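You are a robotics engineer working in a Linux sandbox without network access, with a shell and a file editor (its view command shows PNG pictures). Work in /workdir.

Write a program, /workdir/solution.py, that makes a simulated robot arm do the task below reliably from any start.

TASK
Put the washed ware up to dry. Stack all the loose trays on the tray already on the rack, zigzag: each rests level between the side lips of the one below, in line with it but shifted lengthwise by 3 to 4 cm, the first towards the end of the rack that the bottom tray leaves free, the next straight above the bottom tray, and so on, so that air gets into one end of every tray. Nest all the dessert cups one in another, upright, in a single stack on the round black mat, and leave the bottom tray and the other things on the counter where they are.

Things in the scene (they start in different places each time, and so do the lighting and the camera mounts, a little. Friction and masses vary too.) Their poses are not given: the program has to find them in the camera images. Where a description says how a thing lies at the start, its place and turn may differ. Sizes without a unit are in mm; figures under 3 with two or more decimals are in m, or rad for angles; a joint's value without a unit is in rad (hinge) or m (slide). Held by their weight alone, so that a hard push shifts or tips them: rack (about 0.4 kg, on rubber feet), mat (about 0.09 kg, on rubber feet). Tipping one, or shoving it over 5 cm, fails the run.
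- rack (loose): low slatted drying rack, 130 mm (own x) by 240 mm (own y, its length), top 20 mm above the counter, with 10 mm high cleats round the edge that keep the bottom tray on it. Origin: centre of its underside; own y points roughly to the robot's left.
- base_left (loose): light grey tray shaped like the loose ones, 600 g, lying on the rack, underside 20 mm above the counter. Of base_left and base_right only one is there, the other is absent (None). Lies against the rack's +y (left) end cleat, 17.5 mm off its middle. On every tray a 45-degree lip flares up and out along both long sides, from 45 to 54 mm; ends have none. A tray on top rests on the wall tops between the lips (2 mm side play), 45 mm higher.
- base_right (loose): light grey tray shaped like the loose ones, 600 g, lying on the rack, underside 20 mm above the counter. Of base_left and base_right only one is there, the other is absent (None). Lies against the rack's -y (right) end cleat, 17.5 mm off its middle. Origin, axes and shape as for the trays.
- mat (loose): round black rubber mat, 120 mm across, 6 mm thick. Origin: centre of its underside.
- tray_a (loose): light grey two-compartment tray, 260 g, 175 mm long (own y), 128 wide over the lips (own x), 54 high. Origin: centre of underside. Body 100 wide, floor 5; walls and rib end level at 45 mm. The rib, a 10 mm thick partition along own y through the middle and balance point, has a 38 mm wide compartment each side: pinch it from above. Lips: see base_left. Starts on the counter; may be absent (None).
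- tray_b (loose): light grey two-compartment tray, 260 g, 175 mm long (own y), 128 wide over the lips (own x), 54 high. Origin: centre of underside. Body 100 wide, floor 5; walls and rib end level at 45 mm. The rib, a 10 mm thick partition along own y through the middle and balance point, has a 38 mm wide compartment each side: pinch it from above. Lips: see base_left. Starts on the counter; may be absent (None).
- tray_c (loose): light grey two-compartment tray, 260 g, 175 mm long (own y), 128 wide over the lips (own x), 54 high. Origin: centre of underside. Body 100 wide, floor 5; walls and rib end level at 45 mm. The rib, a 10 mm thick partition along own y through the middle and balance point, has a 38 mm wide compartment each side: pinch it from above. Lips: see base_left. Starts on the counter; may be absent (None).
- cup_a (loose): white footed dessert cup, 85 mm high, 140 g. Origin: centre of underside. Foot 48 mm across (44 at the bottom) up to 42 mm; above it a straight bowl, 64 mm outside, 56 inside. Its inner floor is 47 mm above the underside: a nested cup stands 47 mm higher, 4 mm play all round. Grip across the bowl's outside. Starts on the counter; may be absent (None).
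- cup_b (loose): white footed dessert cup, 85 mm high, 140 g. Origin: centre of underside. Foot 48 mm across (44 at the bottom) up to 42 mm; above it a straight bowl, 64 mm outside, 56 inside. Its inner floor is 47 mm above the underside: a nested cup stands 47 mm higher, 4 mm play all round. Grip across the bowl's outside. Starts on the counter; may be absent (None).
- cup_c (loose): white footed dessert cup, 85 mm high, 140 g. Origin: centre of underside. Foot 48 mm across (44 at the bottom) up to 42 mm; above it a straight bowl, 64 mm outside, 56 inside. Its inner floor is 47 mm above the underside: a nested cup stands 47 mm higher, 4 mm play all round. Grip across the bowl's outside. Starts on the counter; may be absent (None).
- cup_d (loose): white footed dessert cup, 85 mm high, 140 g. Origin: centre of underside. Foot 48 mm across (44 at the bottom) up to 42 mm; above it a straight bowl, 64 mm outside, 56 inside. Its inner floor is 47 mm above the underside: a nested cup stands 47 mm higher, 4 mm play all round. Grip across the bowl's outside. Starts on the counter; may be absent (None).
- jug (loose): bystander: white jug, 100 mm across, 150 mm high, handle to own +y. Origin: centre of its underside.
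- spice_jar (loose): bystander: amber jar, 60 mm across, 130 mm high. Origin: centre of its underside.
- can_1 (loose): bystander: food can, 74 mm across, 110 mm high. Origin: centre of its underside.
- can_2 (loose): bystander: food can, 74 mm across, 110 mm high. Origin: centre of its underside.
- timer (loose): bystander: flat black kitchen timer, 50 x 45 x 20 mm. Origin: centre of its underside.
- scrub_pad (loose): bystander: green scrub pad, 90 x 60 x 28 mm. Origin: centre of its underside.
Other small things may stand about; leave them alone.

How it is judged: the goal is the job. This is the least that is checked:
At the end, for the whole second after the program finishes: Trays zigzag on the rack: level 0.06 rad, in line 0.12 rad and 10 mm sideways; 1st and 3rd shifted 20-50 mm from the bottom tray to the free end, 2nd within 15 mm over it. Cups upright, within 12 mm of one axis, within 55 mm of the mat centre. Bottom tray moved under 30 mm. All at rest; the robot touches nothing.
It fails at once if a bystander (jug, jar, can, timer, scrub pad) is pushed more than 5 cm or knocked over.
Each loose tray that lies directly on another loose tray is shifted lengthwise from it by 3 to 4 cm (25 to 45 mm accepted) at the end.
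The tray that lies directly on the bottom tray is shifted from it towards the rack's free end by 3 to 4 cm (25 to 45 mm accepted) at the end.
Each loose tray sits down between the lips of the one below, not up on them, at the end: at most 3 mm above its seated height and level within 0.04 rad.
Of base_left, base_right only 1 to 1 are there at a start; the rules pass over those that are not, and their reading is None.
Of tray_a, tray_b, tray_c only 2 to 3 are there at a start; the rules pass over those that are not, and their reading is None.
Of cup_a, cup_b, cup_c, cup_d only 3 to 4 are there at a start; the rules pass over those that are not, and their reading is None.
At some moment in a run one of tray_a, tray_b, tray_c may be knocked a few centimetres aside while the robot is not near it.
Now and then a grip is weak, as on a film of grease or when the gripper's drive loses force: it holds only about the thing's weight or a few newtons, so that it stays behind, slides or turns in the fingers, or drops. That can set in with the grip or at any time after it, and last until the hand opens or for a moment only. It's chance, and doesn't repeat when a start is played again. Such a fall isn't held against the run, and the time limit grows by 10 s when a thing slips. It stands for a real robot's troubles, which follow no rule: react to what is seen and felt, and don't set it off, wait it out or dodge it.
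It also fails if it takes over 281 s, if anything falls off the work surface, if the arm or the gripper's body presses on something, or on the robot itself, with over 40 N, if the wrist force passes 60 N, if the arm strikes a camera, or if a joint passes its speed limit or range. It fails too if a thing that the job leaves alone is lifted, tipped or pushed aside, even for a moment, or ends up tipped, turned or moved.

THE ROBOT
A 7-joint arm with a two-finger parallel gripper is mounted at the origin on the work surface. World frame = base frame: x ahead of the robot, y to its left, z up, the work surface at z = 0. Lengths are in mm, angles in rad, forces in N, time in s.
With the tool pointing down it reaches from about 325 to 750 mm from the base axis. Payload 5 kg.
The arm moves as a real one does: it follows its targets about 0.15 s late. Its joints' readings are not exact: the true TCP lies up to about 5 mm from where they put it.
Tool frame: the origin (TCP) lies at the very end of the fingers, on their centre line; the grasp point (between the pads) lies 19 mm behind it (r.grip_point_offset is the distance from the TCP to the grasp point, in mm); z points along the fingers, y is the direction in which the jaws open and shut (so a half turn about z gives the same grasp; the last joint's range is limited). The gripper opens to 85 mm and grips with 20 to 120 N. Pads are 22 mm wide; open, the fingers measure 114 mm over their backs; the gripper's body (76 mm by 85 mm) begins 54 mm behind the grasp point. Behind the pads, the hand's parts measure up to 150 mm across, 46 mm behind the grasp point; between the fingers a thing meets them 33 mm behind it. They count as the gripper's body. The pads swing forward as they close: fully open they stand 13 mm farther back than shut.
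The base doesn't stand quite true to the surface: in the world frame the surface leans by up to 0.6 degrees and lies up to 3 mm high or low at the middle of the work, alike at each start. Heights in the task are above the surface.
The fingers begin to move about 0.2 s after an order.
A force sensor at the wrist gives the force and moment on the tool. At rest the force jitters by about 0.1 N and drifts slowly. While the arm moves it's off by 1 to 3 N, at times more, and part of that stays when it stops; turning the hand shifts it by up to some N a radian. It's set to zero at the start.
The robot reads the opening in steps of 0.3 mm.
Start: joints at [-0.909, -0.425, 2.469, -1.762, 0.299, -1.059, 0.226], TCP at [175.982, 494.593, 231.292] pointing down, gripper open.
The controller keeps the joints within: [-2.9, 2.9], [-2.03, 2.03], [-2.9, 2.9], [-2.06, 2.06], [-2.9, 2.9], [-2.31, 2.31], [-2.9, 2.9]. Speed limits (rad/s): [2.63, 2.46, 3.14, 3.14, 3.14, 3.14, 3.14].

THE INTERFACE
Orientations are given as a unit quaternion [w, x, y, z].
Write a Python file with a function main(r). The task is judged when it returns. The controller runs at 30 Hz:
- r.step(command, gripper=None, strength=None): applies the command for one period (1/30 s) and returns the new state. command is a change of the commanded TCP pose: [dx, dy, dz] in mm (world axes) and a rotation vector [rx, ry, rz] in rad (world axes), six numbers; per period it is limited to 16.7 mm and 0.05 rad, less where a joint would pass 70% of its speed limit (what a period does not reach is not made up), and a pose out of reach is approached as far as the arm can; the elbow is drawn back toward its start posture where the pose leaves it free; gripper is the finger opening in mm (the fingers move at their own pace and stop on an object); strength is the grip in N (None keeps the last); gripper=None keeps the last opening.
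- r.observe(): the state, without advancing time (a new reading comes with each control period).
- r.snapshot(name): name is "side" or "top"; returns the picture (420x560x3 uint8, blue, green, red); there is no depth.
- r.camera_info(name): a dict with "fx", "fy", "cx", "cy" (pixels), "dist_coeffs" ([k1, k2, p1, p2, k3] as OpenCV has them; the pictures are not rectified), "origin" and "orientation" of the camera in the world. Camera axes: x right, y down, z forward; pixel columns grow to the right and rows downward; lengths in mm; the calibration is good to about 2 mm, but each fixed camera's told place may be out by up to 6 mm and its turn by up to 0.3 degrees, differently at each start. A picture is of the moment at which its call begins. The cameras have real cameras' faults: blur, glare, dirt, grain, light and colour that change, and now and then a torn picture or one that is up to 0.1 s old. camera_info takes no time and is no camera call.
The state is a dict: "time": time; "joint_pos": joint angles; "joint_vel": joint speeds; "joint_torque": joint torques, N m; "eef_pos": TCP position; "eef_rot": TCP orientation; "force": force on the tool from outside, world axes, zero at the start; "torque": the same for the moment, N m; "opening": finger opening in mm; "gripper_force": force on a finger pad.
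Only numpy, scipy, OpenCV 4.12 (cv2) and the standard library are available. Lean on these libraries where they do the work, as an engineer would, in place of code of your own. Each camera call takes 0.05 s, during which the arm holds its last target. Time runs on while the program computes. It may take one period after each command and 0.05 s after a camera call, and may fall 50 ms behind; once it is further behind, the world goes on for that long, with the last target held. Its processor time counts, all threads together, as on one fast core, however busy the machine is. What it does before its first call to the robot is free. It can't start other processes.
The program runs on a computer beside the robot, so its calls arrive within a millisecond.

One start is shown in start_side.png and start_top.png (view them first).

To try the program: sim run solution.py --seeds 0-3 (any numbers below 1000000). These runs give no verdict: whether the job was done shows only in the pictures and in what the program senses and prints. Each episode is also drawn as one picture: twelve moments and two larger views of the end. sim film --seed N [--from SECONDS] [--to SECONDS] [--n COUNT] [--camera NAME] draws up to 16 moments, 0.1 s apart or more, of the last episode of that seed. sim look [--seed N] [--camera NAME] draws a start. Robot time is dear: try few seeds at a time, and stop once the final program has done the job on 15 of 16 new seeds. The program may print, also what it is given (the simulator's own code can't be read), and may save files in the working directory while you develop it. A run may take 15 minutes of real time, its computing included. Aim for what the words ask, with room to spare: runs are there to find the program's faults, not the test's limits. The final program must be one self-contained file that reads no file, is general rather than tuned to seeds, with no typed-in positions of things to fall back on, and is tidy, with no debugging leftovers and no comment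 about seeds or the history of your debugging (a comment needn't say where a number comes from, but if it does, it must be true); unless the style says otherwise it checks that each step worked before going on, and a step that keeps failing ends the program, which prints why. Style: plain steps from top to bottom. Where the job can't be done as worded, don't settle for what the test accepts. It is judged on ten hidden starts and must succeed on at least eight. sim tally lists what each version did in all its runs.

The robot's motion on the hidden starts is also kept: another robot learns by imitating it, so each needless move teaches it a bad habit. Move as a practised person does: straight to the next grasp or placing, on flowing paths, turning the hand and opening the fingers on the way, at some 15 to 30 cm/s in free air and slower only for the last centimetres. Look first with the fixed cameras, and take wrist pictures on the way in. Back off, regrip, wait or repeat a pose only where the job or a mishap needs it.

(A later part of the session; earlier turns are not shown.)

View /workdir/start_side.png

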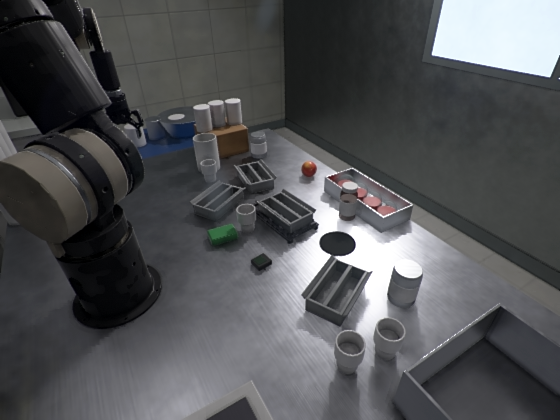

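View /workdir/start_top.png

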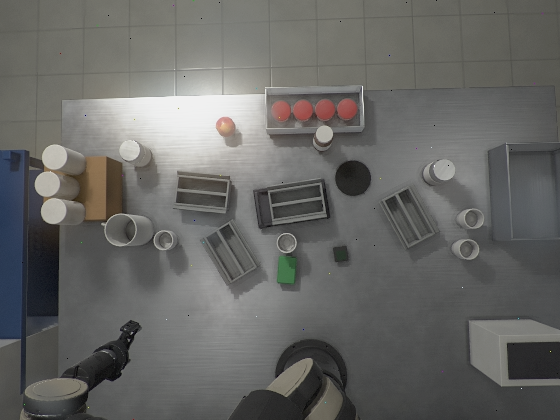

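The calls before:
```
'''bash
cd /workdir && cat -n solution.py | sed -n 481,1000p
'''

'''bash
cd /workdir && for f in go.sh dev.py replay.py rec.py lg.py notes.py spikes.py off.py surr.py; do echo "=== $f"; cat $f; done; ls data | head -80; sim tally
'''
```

```text
   481	        weights = np.diag(1 / np.array(spread, float))
   482	        self.equations.append(({key: weights}, weights @ guess))
   483	        return key
   484	
   485	    def equate(self, a, b, weights):
   486	        """Two points agree along the rows of the weights, each a direction over the doubt in it."""
   487	        terms = {key: weights @ m for key, m in a[1].items()} | {key: -weights @ m for key, m in b[1].items()}
   488	        self.equations.append((terms, weights @ (b[0] - a[0])))
   489	
   490	    def rest(self, thing, spread=(30, 30, 1)):
   491	        """The thing has come to rest at a new place."""
   492	        self.places[thing] = self.unknown(thing.pos, spread)
   493	
   494	    def resting(self, thing):
   495	        return np.zeros(3), {self.places[thing]: np.eye(3)}
   496	
   497	    def saw(self, view, seen, point, upright_doubt):
   498	        """The view shows the point as the origin of the seen thing."""
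   499	        effect = np.c_[np.eye(3), -np.cross(np.eye(3), seen.mark - view.eye) / 1000]
   500	        self.equate((seen.pos + effect @ view.correction, {view.name: -effect}), point,
   501	                    view.image_plane(seen.mark) / [[.7], [upright_doubt]])
   502	
   503	    def saw_resting(self, view, seen, thing):
   504	        """Counts once for each camera and place, as further pictures repeat the same errors."""
   505	        if (view.name, self.places[thing]) not in self.sightings:
   506	            self.sightings.add((view.name, self.places[thing]))
   507	            vague = view.name == 'side' and thing.kind == 'cup' and seen.shown < .9
   508	            self.saw(view, seen, self.resting(thing), 5 if vague else 1)
   509	
   510	    def solve(self):
   511	        values = np.concatenate([value for _, value in self.equations])
   512	        matrix, row = np.zeros((len(values), len(self.solution))), 0
   513	        for terms, value in self.equations:
   514	            for key, m in terms.items():
   515	                matrix[row:row + len(value), self.columns[key]] = m
   516	            row += len(value)
   517	        trust = np.ones(len(values))
   518	        for _ in range(4):
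   519	            self.solution = np.linalg.solve(matrix.T * trust @ matrix, matrix.T * trust @ values)
   520	            trust = 1 / (1 + ((matrix @ self.solution - values) / 3) ** 2)
   521	        for thing, key in self.places.items():
   522	            thing.pose = np.r_[self[key], thing.pose[3:]]
   523	
   524	
   525	# ---------------------------------------------------------------- the arm
   526	
   527	JOINT_AXES = np.array([UP, LEFT, UP, -LEFT, UP, -LEFT, UP])
   528	LINKS = np.array([362.65 * UP, 110.5 * LEFT, 421.18 * UP, -95.67 * LEFT, 340.23 * UP, -69.2 * LEFT, 372.91 * UP])
   529	ELBOW_LIMIT = -2.06
   530	POINT_DOWN = Rotation.from_rotvec(np.pi * AHEAD)
   531	METRIC = np.array([1, 1, 1, 100, 250, 250])     # path length per unit of each part of a pose
   532	
   533	
   534	class Arm:
   535	    """Leads the hand along smooth paths, allowing for the errors of the joints' readings."""
   536	
   537	    def __init__(self, r):
   538	        self.r = r
   539	        self.joint_errors, self.correction = np.zeros(7), np.zeros(3)
   540	        self.opening = None
   541	        self.forces = deque(maxlen=8)
   542	        self.read(r.observe())
   543	        self.goal = self.pose_near(0.)
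   544	        self.recent = deque([self.goal] * 6, 6)
   545	        self.sent = deque([self.goal] * 10, 10)
   546	
   547	    def read(self, state):
   548	        self.state = state
   549	        self.forces.append(np.r_[state['force'], state['torque'] * 1000])
   550	        self.turn = Rotation.from_quat(state['eef_rot'], scalar_first=True) * POINT_DOWN
   551	        frame, ends, axes = np.eye(3), [np.zeros(3)], []
   552	        for axis, link, m in zip(JOINT_AXES, LINKS,
   553	                                 Rotation.from_rotvec(JOINT_AXES * state['joint_pos'][:, None]).as_matrix()):
   554	            axes.append(frame @ axis)
   555	            frame = frame @ m
   556	            ends.append(ends[-1] + frame @ link)
   557	        self.ends, self.axes = np.array(ends), np.array(axes)
   558	        self.jacobian = np.cross(axes, self.ends[-1] - self.ends[:-1]).T
   559	
   560	    @property
   561	    def pos(self):
   562	        return self.state['eef_pos'] + self.jacobian @ self.joint_errors
   563	
   564	    def pose_near(self, yaw):
   565	        return pose_of(self.pos, self.turn, yaw)
   566	
   567	    def balls(self):
   568	        """Balls (x, y, z, radius) that cover the arm and the hand."""
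   569	        e, half = self.ends, self.state['opening'] / 2
   570	
   571	        def hand(y, z):
   572	            return self.pos + self.turn.apply([0, y, z])
   573	
   574	        rods = [(e[0], e[1], 105), (e[1], e[2], 120), (e[2], e[3], 95), (e[3], e[4], 110), (e[4], e[5], 80),
   575	                (e[5], e[6], 82), (e[6], hand(0, 108), 47)]
   576	        for side in (1, -1):
   577	            rods += [(hand(side * (half + 7), 14), hand(side * (half + 7), 50), 16),
   578	                     (hand(side * (half + 12), 58), hand(side * 48, 90), 24)]
   579	        return np.vstack([np.c_[np.linspace(a, b, n), np.full(n, radius)] for a, b, radius in rods
   580	                          for n in [int(np.linalg.norm(b - a) / radius * 1.5) + 2]])
   581	
   582	    def step(self, goal=None, trim=True):
   583	        """One control period towards the goal. Trimming makes up for what the controller fell short of."""
   584	        if goal is not None:
   585	            self.goal = goal
   586	        self.recent.append(self.goal)
   587	        self.correction += .2 * (self.jacobian @ self.joint_errors - self.correction)
   588	        target, before = shifted(np.mean(self.recent, 0), -self.correction), self.sent[-1]
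   589	        move, twist = (target - before)[:3], (rotation(target) * rotation(before).inv()).as_rotvec()
   590	        if trim:
   591	            due = self.sent[-5]
   592	            behind, askew = due[:3] - self.state['eef_pos'], (rotation(due) * self.turn.inv()).as_rotvec()
   593	            slow = np.linalg.norm((target - self.sent[0]) * METRIC) < 35
   594	            gain = .06 if slow else .04 * (np.linalg.norm(behind) > 12)
   595	            move, twist = move + gain * behind, twist + gain * askew
   596	        self.sent.append(target)
   597	        self.read(self.r.step(np.r_[move, twist], gripper=self.opening, strength=GRIP_FORCE))
   598	
   599	    def wait(self, seconds, trim=True):
   600	        for _ in range(round(seconds / DT)):
   601	            self.step(trim=trim)
   602	
   603	    def wait_for_fingers(self, ordered_at):
   604	        """Wait until the fingers have had time to start and have stopped again."""
   605	        before = None
   606	        while self.state['time'] < ordered_at + 1.2:
   607	            if self.state['time'] > ordered_at + .3 and before is not None and abs(self.state['opening'] - before) < 1:
   608	                break
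   609	            before = self.state['opening']
   610	            self.step(trim=False)
   611	
   612	    def halt(self):
   613	        """Hold the hand where it is."""
   614	        self.goal = np.r_[self.state['eef_pos'] + self.correction, self.recent[2][3:]]
   615	        self.recent.extend([self.goal] * 6)
   616	        self.step(trim=False)
   617	
   618	    def brake(self):
   619	        """Come to a smooth stop."""
   620	        velocity = self.recent[-1] - self.recent[-2]
   621	        for share in np.linspace(.85, 0, 6):
   622	            self.step(self.goal + share * velocity)
   623	        self.wait(.2)
   624	
   625	    def speed(self):
   626	        return np.linalg.norm((self.recent[-1] - self.recent[-2])[:3]) / DT
   627	
   628	    def follow(self, path, last=15.):
   629	        """Go along a dense path, ending at the last speed; yields after each period."""
   630	        steps = np.diff(path, axis=0)
   631	        length = np.linalg.norm(steps * METRIC, axis=1) + 1e-6
   632	        bend = np.linalg.norm(np.gradient(steps[:, :3] / length[:, None], axis=0), axis=1) / length
   633	        s = np.cumsum(length)
   634	        speed = np.min([np.full(len(s), 300.), np.sqrt(900 / (bend + 1e-9)), last + (s[-1] - s) / .35,
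   635	                        1.2 * length / (np.linalg.norm(steps[:, 3:], axis=1) + 1e-9)], axis=0)
   636	        speed[0] = min(speed[0], 50)
   637	        speed = np.sqrt((speed ** 2 + 2 * 600 * np.abs(s - s[:, None])).min(1))
   638	        times = np.r_[0, np.cumsum(length / speed)]
   639	
   640	        def pose_at(t):
   641	            return np.array([np.interp(t, times, part) for part in path.T])
   642	
   643	        t, pace = 0., 1.
   644	        while t < times[-1] - DT / 2:
   645	            pace = np.clip(self.pace((pose_at(t + .25) - pose_at(t)) / .25), pace - .12, pace + .05)
   646	            t += pace * DT
   647	            self.step(pose_at(t))
   648	            yield
   649	
   650	    def pace(self, velocity):
   651	        """The share of a velocity that the joints can make. With the elbow folded up the whole arm has to swing."""
   652	        jacobian = np.vstack([self.jacobian, self.axes.T])
   653	        twist = np.r_[velocity[:3], velocity[4:], velocity[3]]
   654	        coming = np.linalg.pinv(jacobian) @ (np.r_[self.goal[:3] - self.pos, 0, 0, 0] + .2 * twist)
   655	        rates = np.linalg.pinv(jacobian) @ twist
   656	        if self.state['joint_pos'][3] + coming[3] < ELBOW_LIMIT and rates[3] < 0:
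   657	            rates = np.linalg.pinv(np.delete(jacobian, 3, axis=1)) @ twist
   658	        return np.clip(1.5 / (np.abs(rates).max() + 1e-9), .2, 1)
   659	
   660	    def go(self, path):
   661	        for _ in self.follow(path):
   662	            pass
   663	        self.wait(.3)
   664	
   665	    def lower(self, target, axis, speed_at, beyond=0.):
   666	        """Come down the axis to the target. Stops at a touch and returns its force and moment, else None."""
   667	        height = (self.goal - target)[:3] @ axis
   668	        aside, speed = self.goal - shifted(target, height * axis), self.speed()
   669	        unloaded = np.median(self.forces, 0)
   670	        while height > -beyond:
   671	            speed = min(speed + 300 * DT, speed_at(height))
   672	            height, aside = max(height - speed * DT, -beyond), aside * .8
   673	            lately = np.median(self.forces, 0)
   674	            self.step(shifted(target + aside, height * axis))
   675	            if (self.forces[-1] - lately)[:3] @ axis > 3 + speed / 40 or (self.forces[-1] - unloaded)[:3] @ axis > 7:
   676	                self.halt()
   677	                return max(self.forces[-1] - lately, self.forces[-2] - lately, key=lambda f: f[:3] @ axis)
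   678	        return None
   679	
   680	    def wrist_angle(self, pos, yaw):
   681	        """Roughly the last joint's angle for a pose."""
   682	        return azimuth(pos) - yaw + .7
   683	
   684	    def nearest_yaw(self, pos, yaw):
   685	        """Of the yaws half a turn apart, the one in the wrist's range that needs the least turning."""
   686	        now = self.wrist_angle(self.goal, self.goal[3])
   687	        options = [y for y in yaw + np.arange(-4, 5) * np.pi if abs(self.wrist_angle(pos, y)) < 2.2]
   688	        return min(options, key=lambda y: abs(self.wrist_angle(pos, y) - now))
   689	
   690	    def leans_back(self):
   691	        """Whether the shoulder is in its start posture, in which the first joint cannot turn far enough right."""
   692	        return self.state['joint_pos'][1] < 0 and self.state['joint_pos'][2] > 1.9
   693	
   694	
   695	def rounded(corners, blur=16.):
   696	    """A dense path through the corners, with the corners rounded."""
   697	    corners = np.array(corners)
   698	    s = np.r_[0, np.cumsum(np.linalg.norm(np.diff(corners, axis=0) * METRIC, axis=1))]
   699	    dense = np.array([np.interp(np.linspace(0, s[-1], int(s[-1] / 3) + 4), s, part) for part in corners.T]).T
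   700	    padded = np.pad(dense, ((60, 60), (0, 0)), 'reflect', reflect_type='odd')
   701	    return ndimage.gaussian_filter1d(padded, blur / 3, axis=0)[60:-60]
   702	
   703	
   704	def route(start, end, rise, fall, body, obstacles):
   705	    """Corners of a path that rises, takes the body's points over all obstacles, turning on the way, and falls."""
   706	    u = np.linspace(0, 1, 60)[:, None]
   707	    straight = start + u * (end - start)
   708	    radii = np.linspace(np.hypot(*start[:2]), np.hypot(*end[:2]), len(u))
   709	    bearings = np.linspace(azimuth(start), azimuth(end), len(u))
   710	    around = np.c_[radii * np.cos(bearings), radii * np.sin(bearings), straight[:, 2:]]
   711	    for share in np.linspace(0, 1, 11):     # bow outwards no more than it takes to keep off the base
   712	        track = straight + share * (around - straight)
   713	        if np.hypot(track[:, 0], track[:, 1]).min() >= min(radii[0], radii[-1], 510) - 1:
   714	            break
   715	    points = body @ rotation(track).as_matrix().transpose(0, 2, 1) + track[:, None, :3] * [1, 1, 0]
   716	    below = np.full(points.shape[:2], 30.)      # the low things on the counter
   717	    for thing in obstacles:
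   718	        below = np.maximum(below, (thing.distance(points) < 20) * thing.top)
   719	    need = np.maximum((below + CLEARANCE - points[..., 2]).max(1), np.linspace(start[2] + rise, end[2] + fall, len(u)))
   720	    hull = [0]
   721	    while hull[-1] < len(need) - 1:
   722	        slopes = (need[hull[-1] + 1:] - need[hull[-1]]) / np.arange(1, len(need) - hull[-1])
   723	        hull.append(len(need) - 1 - slopes[::-1].argmax())
   724	    track[:, 2] = np.interp(np.arange(len(need)), hull, need[hull])
   725	    return np.vstack([start, track, end])
   726	
   727	
   728	def arch(start, end):
   729	    """A high arc near the base, on which the shoulder swings forward. From then on all the counter is in reach."""
   730	    way = np.sign(azimuth(end) - azimuth(start))
   731	    first = azimuth(start) + way * np.clip(abs(azimuth(end) - azimuth(start)) / 2, .25, .45)
   732	    return [start, level(425 * heading(first) + 380 * UP, start[3]),
   733	            level(540 * heading(first + way * .4) + 280 * UP, start[3])]
   734	
   735	
   736	# ---------------------------------------------------------------- the job
   737	
   738	class Job:
   739	    """What is where, and the steps that move the ware."""
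   740	
   741	    def __init__(self, r):
   742	        self.r, self.arm, self.calibration = r, Arm(r), Calibration()
   743	        self.things, self.held, self.grip, self.swing = [], None, None, 0.
   744	        top, side = self.look('top', 3), self.look('side', 3)
   745	        base, others = read_scene(top, side)
   746	        self.things = [base] + others
   747	        self.loose = [thing for thing in others if thing.kind in GRIP_WIDTH]
< truncated lines 268-269 >
...cup': [thing for thing in others if thing.kind == 'mat']}
   750	        for thing in self.things:
   751	            self.calibration.rest(thing)
   752	            self.calibration.saw_resting(top, thing, thing)
   753	        for thing in self.loose + [base]:
   754	            seen = fit_level(side, thing, 16)
   755	            if seen.score > SURE[thing.kind]:
   756	                self.calibration.saw_resting(side, seen, thing)
   757	        self.recalibrate()
   758	        self.free_end = heading(base.pose[3])
   759	        self.homes = [replace(thing) for thing in self.loose]
   760	        # With the jaws along the side camera's line of sight, it sees best what the jaws do not centre.
   761	        self.cup_yaw = azimuth(self.piles['cup'][0].pos - side.eye) + np.pi / 2
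   762	        self.side_eye = side.eye
   763	
   764	    # ---- looking
   765	
   766	    def look(self, camera, frames=1):
   767	        if self.held:
   768	            self.held.pose = self.pose_in_hand()
   769	        return View(camera, self.r.camera_info(camera), [self.r.snapshot(camera) for _ in range(frames)],
   770	                    self.calibration[camera], self.arm.balls(), list(self.things))
   771	
   772	    def recalibrate(self):
   773	        self.calibration.solve()
   774	        self.arm.joint_errors = self.calibration['joints']
   775	
   776	    def in_place(self, thing, view):
   777	        """Whether the view shows the thing where it should be; None if it cannot tell."""
   778	        if thing.tilt > .05:
   779	            return None
   780	        seen = fit_level(view, thing, 8, 40 if thing.kind == 'tray' else None)
   781	        off = np.abs(view.image_plane(thing.mark) @ (seen.pos - thing.pos))
   782	        if seen.score > SURE[thing.kind] and (off < [5, 10 if thing.kind == 'cup' and view.name == 'side' else 5]).all():
   783	            if seen.shown > .4 and thing in self.calibration.places:
   784	                self.calibration.saw_resting(view, seen, thing)
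   785	            return True
   786	        clear = seen.shown > .5 or thing.kind == 'tray' and (seen.shown > .25 or seen.score > .8)
   787	        return False if clear else None
   788	
   789	    def missing(self, things, views):
   790	        """The things that one view shows gone and no other shows in place. A second picture has to agree."""
   791	        gone = []
   792	        for thing in things:
   793	            doubters = []
   794	            for view in views:
   795	                verdict = self.in_place(thing, view)
   796	                if verdict:
   797	                    break
   798	                doubters += [view.name] * (verdict is False)
   799	            else:
   800	                if doubters and self.in_place(thing, self.look(doubters[0], 3)) is False:
   801	                    gone.append(thing)
   802	        return gone
   803	
   804	    def review(self, views):
   805	        """Check all the ware at rest, and mark as lost what is not where it should be."""
   806	        trays, cups = self.piles['tray'], self.piles['cup']
   807	        for thing in self.missing(self.loose + (trays[1:] or trays) + cups[1:][-1:], views):
   808	            self.lose(thing)
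   809	        self.recalibrate()
   810	        for layer in range(1, len(trays)):
   811	            if layer < len(trays) and not self.well_stacked(trays[layer], layer):
   812	                self.lose(trays[layer])
   813	
   814	    def well_stacked(self, tray, layer):
   815	        off = tray.pos - self.seat('tray', layer)[:3]
   816	        return abs(off @ self.free_end) < 5 and abs(off @ np.cross(UP, self.free_end)) < 4.5
   817	
   818	    def lose(self, thing):
   819	        """The thing, and whatever stands on it, has to be found again."""
   820	        pile = self.piles[thing.kind]
   821	        if thing is pile[0]:
   822	            return self.refind_base()
   823	        layer = pile.index(thing) if thing in pile else len(pile)
   824	        for gone in pile[layer:] or [thing] * (thing not in self.lost):
   825	            self.lost.append(gone)
   826	            self.things.remove(gone)
   827	            self.calibration.places.pop(gone, None)
   828	        del pile[layer:]
   829	        self.loose = [other for other in self.loose if other is not thing]
   830	
   831	    def refind_base(self):
   832	        """The bottom tray may have been nudged along the rack, or something may lie on it."""
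   833	        base = self.piles['tray'][0]
   834	        seen = max((fit_level(self.look(camera), base, 12, 36) for camera in ('top', 'side')), key=lambda t: t.score)
   835	        if seen.score > .85 and not self.lost:
   836	            base.pose = seen.pose
   837	            self.calibration.rest(base, (1, 1, 1))
   838	
   839	    def adopt(self, thing, seen):
   840	        """The lost thing is the one seen."""
   841	        self.lost.remove(thing)
   842	        self.things.append(thing)
   843	        self.loose.append(thing)
   844	        thing.pose = seen.pose
   845	        self.calibration.rest(thing, (1, 1, 1))
   846	
   847	    def search(self, kind):
   848	        """Find lost things of a kind: from where the hand is if that will do, else with the arm out of the way."""
   849	        last = [thing for thing in self.lost if thing.kind == kind][-1]
   850	        way = 1 if azimuth(self.arm.goal) > azimuth(last.pos) + .1 or azimuth(last.pos) < -.35 else -1
   851	        way = -1 if azimuth(last.pos) > .35 else way
   852	        for turn in (None, .75 * way, -.75 * way):
   853	            if turn is not None:
   854	                bearing = np.clip(azimuth(last.pos) + turn, -1., 1.2)
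   855	                aside = level(560 * heading(bearing) + 240 * UP, self.arm.goal[3] + bearing - azimuth(self.arm.goal))
   856	                self.arm.go(self.path(aside, 60, 0))
   857	            if self.recognise(last, self.look('top', 3), self.look('side', 3), turn is not None):
   858	                return
   859	        raise Failure(f'a {kind} is lost, or lies where it cannot be gripped')
   860	
   861	    def recognise(self, thing, top, side, thorough):
   862	        """Take the lost thing back into the books if the pictures show it, in its seat or anywhere else."""
   863	        seated = replace(thing, pose=self.seat(thing.kind))
   864	        seen = [fit_level(view, seated, 4) for view in (top, side)]
   865	        if thorough and all(s.score > SURE[thing.kind] + .1 and gap(s.pos, seated.pos) < 4.5 for s in seen[:1]) \
   866	                and seen[1].score > SURE[thing.kind]:
   867	            self.adopt(thing, seen[0])
   868	            self.loose.remove(thing)
   869	            self.piles[thing.kind].append(thing)
   870	            return True
   871	        if thing.kind == 'cup':
   872	            found = [cup for cup in find_round('cup', top, side, 10) if cup.score > .55 and cup.shown > .8
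   873	                     and all(other.distance(cup.pos) > 20 for other in self.things if other.kind != 'mat')]
   874	            if not thorough and not found:
   875	                found = [cup for cup in [fit_level(side, thing, 6)]
   876	                         if cup.score > .5 and abs(thing.pos[2] - surface(thing.pos)) < 4]
   877	                found = [replace(thing)] * len(found)
   878	        elif thorough:
   879	            found = [tray for tray in [find_stray_tray(top, side)] if tray]
   880	        else:
   881	            found = [tray for view in (top, side) for tray in find_level_trays(view)
   882	                     if gap(tray.pos, thing.pos) < 130 and abs(thing.pos[2] - surface(thing.pos)) < 4
   883	                     and all(other.distance(tray.pos) > 30 for other in self.things)][:1]
   884	        for lost, seen in zip([lost for lost in self.lost[::-1] if lost.kind == thing.kind], found):
   885	            self.adopt(lost, seen)
   886	        return bool(found)
   887	
   888	    # ---- planning
   889	
   890	    def seat(self, kind, layer=None):
   891	        """The pose for a layer of a pile, by default the next."""
   892	        pile = self.piles[kind]
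   893	        layer = layer or len(pile)
   894	        below = pile[layer - 1]
   895	        if kind == 'cup':
   896	            return level(below.pos + PITCH[below.kind] * UP, self.cup_yaw)
   897	        return level(below.pos + PITCH[kind] * UP - (-1) ** layer * ZIGZAG * self.free_end, pile[0].pose[3])
   898	
   899	    def free_place(self, thing):
   900	        """The nearest of the places where such things stood at the start that is clear now."""
   901	        others = [other for other in self.things + self.lost if other is not thing and other.kind in HEIGHT]
   902	
   903	        def room(home):
   904	            points = home.underside() @ home.axes.T + home.pos
   905	            return min(other.distance(points).min() for other in others)
   906	
   907	        homes = [home for home in self.homes if home.kind == thing.kind]
   908	        return max(homes, key=lambda home: min(room(home), 10) - gap(home.pos, self.arm.goal) / 300).pose
   909	
   910	    def next_of(self, kind):
   911	        """The thing to move next: first whatever is in the way of the pile, from the top, else the nearest."""
   912	        ready = [thing for thing in self.loose if thing.kind == kind]
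   913	        in_the_way = [thing for thing in ready if self.blocks_seat(thing)]
   914	        if in_the_way:
   915	            return max(in_the_way, key=lambda thing: thing.mark[2])
   916	        if self.arm.leans_back():       # the arc that swings the shoulder comes down best far out and to the right
   917	            ready = [thing for thing in ready if np.hypot(*thing.pos[:2]) > 520 and thing.pos[1] < 0] or ready
   918	        return min(ready, key=lambda thing: gap(thing.pos, self.arm.goal))
   919	
   920	    def blocks_seat(self, thing):
   921	        seated = Thing(thing.kind, self.seat(thing.kind))
   922	        return thing.top > seated.pos[2] - 5 and thing.distance(seated.underside() @ seated.axes.T + seated.pos).min() < 5
   923	
   924	    def path(self, end, rise, fall):
   925	        body = hand_points(GRIP_WIDTH[self.held.kind] if self.held else 85)
   926	        if self.held:
   927	            own = Rotation.from_rotvec(self.swing * LEFT).apply(self.held.underside())
   928	            body = np.vstack([body, own + self.calibration[self.grip]])
   929	        obstacles = [thing for thing in self.things + self.lost if thing is not self.held]
   930	        if not self.arm.leans_back():
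   931	            return rounded(route(self.arm.goal, end, rise, fall, body, obstacles))
   932	        over = arch(shifted(self.arm.goal, max(0, 230 - self.arm.goal[2]) * UP), end)
   933	        onward = rounded(route(over[-1], end, 0, fall, body, obstacles))
   934	        return rounded(np.vstack([self.arm.goal, rounded(over + [onward[20]], 40), onward[21:]]))
   935	
   936	    def grasp_pose(self, thing):
   937	        """Where the hand takes the thing. A cup allows any yaw: clear of its neighbours, with little turning."""
   938	        arm, pos = self.arm, thing.pos + thing.axes[:, 2] * GRIP_HEIGHT[thing.kind]
   939	        if thing.kind == 'tray':
   940	            return np.r_[pos, arm.nearest_yaw(pos, thing.pose[3]), thing.pose[4:]]
   941	        hand, others = hand_points(OPENING['cup']) + 8 * UP, [other for other in self.things if other is not thing]
   942	        before = arm.wrist_angle(arm.goal, arm.goal[3])
   943	        after = arm.wrist_angle(self.seat('cup'), self.cup_yaw)
   944	
   945	        def merit(pose):
   946	            points = rotation(pose).apply(hand) + pos
   947	            room = min(np.min(other.distance(points), where=points[:, 2] < other.top + 12, initial=28) for other in others)
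   948	            wrist = arm.wrist_angle(pos, pose[3])
   949	            return room - 3 * abs(wrist - before) - 3 * abs(half_turns(wrist - after))
   950	
   951	        return max((level(pos, arm.nearest_yaw(pos, yaw)) for yaw in YAWS[::2]), key=merit)
   952	
   953	    # ---- the thing in the hand
   954	
   955	    def point_in_hand(self):
   956	        return self.arm.state['eef_pos'], {'joints': self.arm.jacobian, self.grip: self.arm.turn.as_matrix()}
   957	
   958	    def pose_in_hand(self):
   959	        return pose_of(self.arm.pos + self.arm.turn.apply(self.calibration[self.grip]),
   960	                       self.arm.turn * Rotation.from_rotvec(self.swing * LEFT), self.arm.goal[3])
   961	
   962	    def hand_pose_for(self, pose):
   963	        """Where the hand has to be for the held thing to have a level pose."""
   964	        turn = rotation(pose) * Rotation.from_rotvec(-self.swing * LEFT)
   965	        return pose_of(pose[:3] - turn.apply(self.calibration[self.grip]), turn, pose[3])
   966	
   967	    def feel_grip(self):
   968	        """Notice at once if the thing has left the fingers."""
   969	        thing = self.held
   970	        if self.arm.state['opening'] > GRIP_WIDTH[thing.kind] - 6:
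   971	            return
   972	        self.arm.opening = OPENING[thing.kind]
   973	        self.arm.brake()
   974	        self.drop_from_books()
   975	        raise Mishap(f'the {thing.kind} slipped out of the fingers')
   976	
   977	    def drop_from_books(self):
   978	        thing, self.held = self.held, None
   979	        stayed = gap(self.arm.pos, self.taken_from) < 25 and self.arm.pos[2] < self.taken_from[2] + 140
   980	        thing.pose = self.taken_from if stayed else level(self.arm.pos * [1, 1, 0] + 10 * UP, self.arm.goal[3])
   981	        self.lose(thing)
   982	
   983	    def see_grip(self, view):
   984	        """Measure how the thing lies in the fingers. Returns whether it has slid or swung since it was taken."""
   985	        thing = self.held
   986	        along, jaws, up = self.arm.turn.as_matrix().T
   987	        seen = fit([view], thing, list(zip(view.image_plane(thing.mark), (8, 5))))
   988	        pads = self.arm.pos + 15 * up - thing.mark
   989	        slipped = max((fit([view], thing.moved(pads - Rotation.from_rotvec(swing * jaws).apply(pads) - 11 * up,
   990	                                               swing * jaws), [(along, 7), (up, 18)], [(jaws, .035)])
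   991	                       for swing in np.arange(-3, 4) * .12), key=lambda t: t.score)
   992	        if slipped.score > max(seen.score + .13, SURE[thing.kind]):
   993	            self.grip = self.calibration.unknown(self.arm.turn.inv().apply(slipped.pos - self.arm.pos), [1, .4, 2])
   994	            self.swing = (self.arm.turn.inv() * rotation(slipped.pose)).as_rotvec()[1]
   995	            return True
   996	        if seen.score > SURE[thing.kind] - .05:
   997	            self.calibration.saw(view, seen, self.point_in_hand(), 6)
   998	            self.recalibrate()
   999	        return False
  1000
```

```text
=== go.sh
sim run $1 --seeds $2 > out.txt; grep -v "drawn\|printed" out.txt | sed 's/(forces smoothed.*limit)//'; grep drawn out.txt | sed 's/.*: //' | tr '\n' ' '
T=$(grep -o 'r_[0-9]*' out.txt | cut -c3-); echo; python3 spikes.py $T; [ -n "$3" ] && python3 notes.py $3 $T
=== dev.py
import sys; sys.path.insert(0,'/workdir')
import solution as S, numpy as np
from rec import Rec
np.set_printoptions(suppress=True,linewidth=200,precision=1)
J=[None];L=[]
def P(*a): L.append('%.1f '%J[0].arm.state['time']+' '.join('%.2f'%x if isinstance(x,(float,np.floating)) else str(x) for x in a))
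def wrap(cls,name,before=None,after=None):
    f=getattr(cls,name)
    def g(self,*a,**k):
        if cls is S.Job: J[0]=self
        if before: before(self,*a)
        o=f(self,*a,**k)
        if after: after(self,o,*a)
        return o
    setattr(cls,name,g)
last=[None];fl=S.fit_level
def fit_level(*a,**k): last[0]=fl(*a,**k);return last[0]
S.fit_level=fit_level
wrap(S.Job,'in_place',after=lambda j,o,t,v:P('   ?',v.name,t.kind,t.pos,o,last[0].pos-t.pos,last[0].score,last[0].shown))
wrap(S.Job,'reach_for',before=lambda j,t:P('REACH',t.kind,t.pose[:3],t.pose[3:].round(2).tolist()))
def took(j,o,t): P('took shift',float((j.taken_from[:3]-j.arm.pos)@j.arm.turn.apply(S.LEFT)),'grip',j.calibration[j.grip],j.arm.state['opening'],'corr',j.arm.jacobian@j.arm.joint_errors)
wrap(S.Job,'take',after=took)
wrap(S.Job,'see_grip',after=lambda j,o,v:P('see_grip',o,j.calibration[j.grip],j.swing))
wrap(S.Arm,'lower',after=lambda a,o,t,*x:P('lower',None if o is None else o[:3],a.pos-t[:3]))
wrap(S.Job,'lose',before=lambda j,t:P('LOSE',t.kind,t.pos))
wrap(S.Job,'adopt',before=lambda j,t,s:P('ADOPT',t.kind,s.pos,s.pose[3:].round(2).tolist(),s.score))
wrap(S.Job,'recognise',after=lambda j,o,*a:P('RECOGNISE',o,a[-1]))
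wrap(S.Job,'put_aside',before=lambda j:P('ASIDE'))
def audit(r):
    j=J[0];a=j.arm
    if j.held: return
    away=-1 if j.piles['cup'][0].pos[1]>0 else 1
    a.go(j.path(S.level(560*S.heading(away*.85)+260*S.UP,a.goal[3]+away*.85),20,0))
    v=[j.look('top',3),j.look('side',3)];T=j.piles['tray'];o=[]
    for t in T:
        s=fl(v[0],t,8,30);o.append('(%.0f %.1f %.3f s%.2f v%.2f)'%((s.pos-T[0].pos)@j.free_end,(s.pos-T[0].pos)@np.cross(S.UP,j.free_end),S.half_turns(s.pose[3]-T[0].pose[3]),s.score,s.shown))
    C=j.piles['cup'];s=fl(v[0],C[-1])
    print('AUDIT',*o,'cups',*[(c.pos-C[0].pos) for c in C[1:]],s.pos-C[-1].pos,'%.2f'%s.score)
def main(r):
    r=Rec(r)
    try: S.main(r); audit(r)
    finally: r.notes=L; r.save()
=== replay.py
import sys,cv2,dev,numpy as np
from dev import S,L
from rec import load
class End(Exception):pass
class Rep:
    def __init__(s,tag):
        s.log,s.pics,s.info,_=load(tag);s.i=0;s.k=0;s.st=s.pics[0][1]
    def observe(s):return s.st
    def camera_info(s,n):return s.info[n]
    def step(s,c,gripper=None,strength=None):
        if s.i>=len(s.log):raise End
        s.st=s.log[s.i][2];s.i+=1;return s.st
    def snapshot(s,n):
        if s.k>=len(s.pics) or s.pics[s.k][0]!=n or abs(s.pics[s.k][1]['time']-s.st['time'])>1.5:print('diverged at',s.st['time']);raise End
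        s.k+=1;s.im=s.pics[s.k-1][2];return s.im
CASES=[];ip=S.Job.in_place;lk=S.Job.look
def look(j,n,f=1):
    v=lk(j,n,f);v.im=j.r.im;v.things=[S.replace(t) for t in v.things];return v
def in_place(j,t,v):
    o=ip(j,t,v);CASES.append((tag,j.arm.state['time'],S.replace(t),v,o,dev.last[0]));return o
S.Job.in_place=in_place;S.Job.look=look
def crop(c):
    tag,tm,t,v,o,seen=c
    u=v.project(t.mark).round();im=cv2.resize(cv2.getRectSubPix(v.im,(80,64),tuple(u)),None,fx=4,fy=4,interpolation=cv2.INTER_CUBIC)
    im=(255*(im/255.)**.7).astype(np.uint8);P=S.edges_of(t,v.eye)[:,:3]
    for p,ok in zip(v.project(P),v.sees(P,t)): cv2.circle(im,((p-u+[39.5,31.5])*4+1.5).round().astype(int),0,(0,0,255) if ok else (255,0,0),-1)
    cv2.putText(im,'%s %.1f %s s%.2f v%.2f'%(tag,tm,o,seen.score,seen.shown),(2,14),0,.5,(0,255,255));return im
def sheet(cs):
    out=[crop(c) for c in cs[:24]];out+=[out[0]*0]*(-len(out)%6)
    cv2.imwrite('pics/a.png',np.vstack([np.hstack(out[i:i+6]) for i in range(0,len(out),6)]))
if __name__=='__main__':
    for tag in sys.argv[1:]:
        try:S.main(Rep(tag))
        except End:pass
        if tag in('134970','138273'):print(*[l for l in L if 'False' in l or '?' not in l and float(l.split()[0])>31],sep='\n')
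        L.clear()
    import pickle;pickle.dump(CASES,open('/tmp/cases.pk','wb'))
    sheet([c for c in CASES if c[4] is False])
=== rec.py
import numpy as np, pickle, time, os, cv2
class Rec:
    def __init__(s,r): s.r=r; s.log=[]; s.pics=[]; s.info={n:r.camera_info(n) for n in('top','side')}; s.notes=[]
    def step(s,c,gripper=None,strength=None):
        st=s.r.step(c,gripper=gripper,strength=strength); s.log.append((np.array(c),gripper,st)); return st
    def observe(s): return s.r.observe()
    def camera_info(s,n): return s.r.camera_info(n)
    def snapshot(s,n):
        st=s.r.observe(); im=s.r.snapshot(n); s.pics.append((n,st,im)); return im
    def save(s):
        f='data/r_%d'%round(s.info['top']['origin'][2]*100)
        pickle.dump((s.log,len(s.pics),s.info,s.notes),open(f+'.pk','wb')); print('saved',f)
        for k in range(0,len(s.pics),40): pickle.dump(s.pics[k:k+40],open(f+'.p%d'%k,'wb'))
def load(tag):
    f='data/r_%s'%tag;log,n,info,notes=pickle.load(open(f+'.pk','rb'))
    return log,sum([pickle.load(open(f+'.p%d'%k,'rb')) for k in range(0,n,40)],[]) if isinstance(n,int) else n,info,notes
=== lg.py
import pickle,sys,numpy as np
np.set_printoptions(suppress=True,linewidth=200,precision=1)
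log,pics,info,notes=pickle.load(open('data/r_%s.pk'%sys.argv[1],'rb'))
k=int(sys.argv[2])
for a,b in zip(sys.argv[3::2],sys.argv[4::2]):
    for c,g,s in [l for l in log if float(a)<=l[2]['time']<=float(b)][::k]:
        print('%.2f'%s['time'],c[:3],s['eef_pos'],'F',s['force'],'T',s['torque']*1000//1,g,'%.1f %.1f'%(s['opening'],s['gripper_force']))
    print()
=== notes.py
import pickle,sys
for t in sys.argv[2:]:
    print('==',t)
    for l in pickle.load(open('data/r_%s.pk'%t,'rb'))[3]:
        if sys.argv[1]=='all' or '?' not in l or (sys.argv[1]=='bad' and 'False' in l): print(l)
=== spikes.py
import pickle,sys,numpy as np
np.set_printoptions(suppress=True,linewidth=200,precision=1)
for tag in sys.argv[1:]:
    log,pics,info,notes=pickle.load(open('data/r_%s.pk'%tag,'rb'));last=-9;print(tag,end=': ')
    F=np.array([s['force'] for _,_,s in log]);Tq=np.array([s['torque'] for _,_,s in log])
    for i,(c,g,s) in enumerate(log):
        if (np.linalg.norm(F[i])>6 or np.linalg.norm(Tq[i])>.22) and s['time']-last>.7:
            last=s['time'];print('%.1f:%.0fN/%.2f(v%.0f)'%(last,np.linalg.norm(F[i:i+20],axis=1).max(),np.linalg.norm(Tq[i:i+20],axis=1).max(),np.linalg.norm(s['eef_pos']-log[i-2][2]['eef_pos'])*15),end=' ')
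    print()
=== off.py
from solution import *
import pickle,glob,time,sys
np.set_printoptions(suppress=True,linewidth=200,precision=2)
class Fake:
    def __init__(s,d):s.d=d;s.k=0
    def observe(s):return s.d['state']
    def camera_info(s,n):return s.d['info'][n]
    def snapshot(s,n):s.k+=1;return s.d[n][s.k%3]
old=None
if __name__=='__main__':
  for i,f in enumerate(sorted(glob.glob('data/g_*.pkl'))):
    d=pickle.load(open(f,'rb'));t0=time.time();j=Job(Fake(d));t1=time.time()
    v=[j.look('top'),j.look('side')];j.review(v);t2=time.time()
    b=j.piles['tray'][0]
    print(i,'%.2f %.2f'%(t1-t0,t2-t1),*['%s%.2f'%(t.kind[:3],t.score) for t in j.things],j.free_end[1].round(),len(j.lost),[round(float(v[0].scorer(placed(RACK_EDGES,b.pose+[0,0,0,a,0,0]))(np.zeros((1,0)),.05)[0]),2) for a in(0,np.pi)])
=== surr.py
from off import *
import kin
from multiprocessing import Pool
class Sur(Fake):
    def __init__(s,d): s.d=d;s.k=0;s.q=kin.Q0.copy();s.h=[s.q]*5;s.t=0;s.Q=[]
    def observe(s):
        q=np.mean(s.h[-6:-3],0);P,M,_=kin.fk(q)
        return dict(time=s.t,joint_pos=q,eef_pos=P,eef_rot=Rotation.from_matrix(M).as_quat(scalar_first=True),force=np.zeros(3),torque=np.zeros(3),opening=85.)
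    def step(s,c,gripper=None,strength=None):
        s.q=kin.ctrl(s.q,c,iters=2);s.h.append(s.q);s.t+=DT;return s.observe()
def run(f):
    F=Sur(pickle.load(open(f,'rb')));j=Job(F);a=j.arm;o=[];errs=[0]
    def mv(p,last):
        for _ in a.follow(p,last): errs.append(np.linalg.norm(a.state['eef_pos']-a.sent[-5][:3]))
    for kind in('cup','tray'):
        while j.remaining(kind):
            t=j.next_of(kind);g=j.grasp_pose(t);mv(j.path(shifted(g,70*UP),50,15),85);a.lower(g,UP,lambda h:45);a.wait(.6)
            pts=rotation(g).apply(hand_points(OPENING[kind])+8*UP)+g[:3]
            room=min(np.min(x.distance(pts),where=pts[:,2]<x.top+5,initial=99) for x in j.things if x is not t)
            o.append('%s%d'%('A' if a.leans_back() else '',room))
            j.held=t;j.loose.remove(t);j.grip=j.calibration.unknown(-GRIP_HEIGHT[kind]*UP,[1,1,1])
            s=j.seat(kind);tg=j.hand_pose_for(level(s[:3],a.nearest_yaw(s[:3],s[3])));n=len(F.h)
            mv(j.path(shifted(tg,(j.piles[kind][-1].top-s[2]+30)*UP),40,12),60);a.lower(tg,UP,lambda h:30);a.wait(.5)
            o.append('%s(z%d)'%('A' if a.leans_back() else '',max(kin.fk(q)[0][2] for q in F.h[n:])));t.pose=s;j.piles[kind].append(t);j.held=None
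    Q=np.array(F.h)
    return '%.0fs err %.0f v %.2f q %s minq2 %.2f %s'%(F.t,max(errs),(np.abs(np.diff(Q,axis=0))*30/kin.VL).max(),np.abs(Q).max(0).round(1),Q[150:,1].min(),' '.join(o))
if __name__=='__main__':
    with Pool(4) as P: print(*P.map(run,sorted(glob.glob('data/g_*.pkl'))),sep='\n')
al.pk
explore.pk
g_1799217091679_881.pkl
g_1799217091713_876.pkl
g_1799217091713_879.pkl
g_1799217092006_880.pkl
g_1799217218914_2998.pkl
g_1799217219749_2997.pkl
g_1799217220080_2995.pkl
g_1799217220199_2999.pkl
g_1799217223827_4194.pkl
g_1799217225131_4251.pkl
g_1799217225294_4254.pkl
g_1799217225476_4257.pkl
g_1799217228629_5198.pkl
g_1799217230423_5455.pkl
g_1799217230424_5461.pkl
g_1799217230504_5458.pkl
g_1799217233476_6236.pkl
g_1799217235257_6662.pkl
g_1799217235298_6659.pkl
g_1799217235543_6666.pkl
r_134839.pk
r_134970.pk
r_136656.pk
r_137231.pk
r_138273.pk
scenes.pk
version 1, grab.py: 4 runs, on seeds 0-3; peak wrist force 0 N, highest fall 0 mm, largest shift of a thing to be left alone 0 mm
version 2, grab.py: 16 runs, on seeds 4-19; peak wrist force 0 N, highest fall 0 mm, largest shift of a thing to be left alone 0 mm
version 3, explore.py: 1 runs, on seeds 0; peak wrist force 7 N, highest fall 0 mm, largest shift of a thing to be left alone 0 mm
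version 4, exp.py: 2 runs, on seeds 0-1; peak wrist force 60 N, highest fall 0 mm, largest shift of a thing to be left alone 38 mm
version 5, exp.py: 4 runs, on seeds 1-4; peak wrist force 35 N, highest fall 27 mm, largest shift of a thing to be left alone 137 mm
version 6, dev.py: 4 runs, on seeds 1-4; peak wrist force 53 N, highest fall 0 mm, largest shift of a thing to be left alone 5 mm
The program as it stands hasn't run.
```

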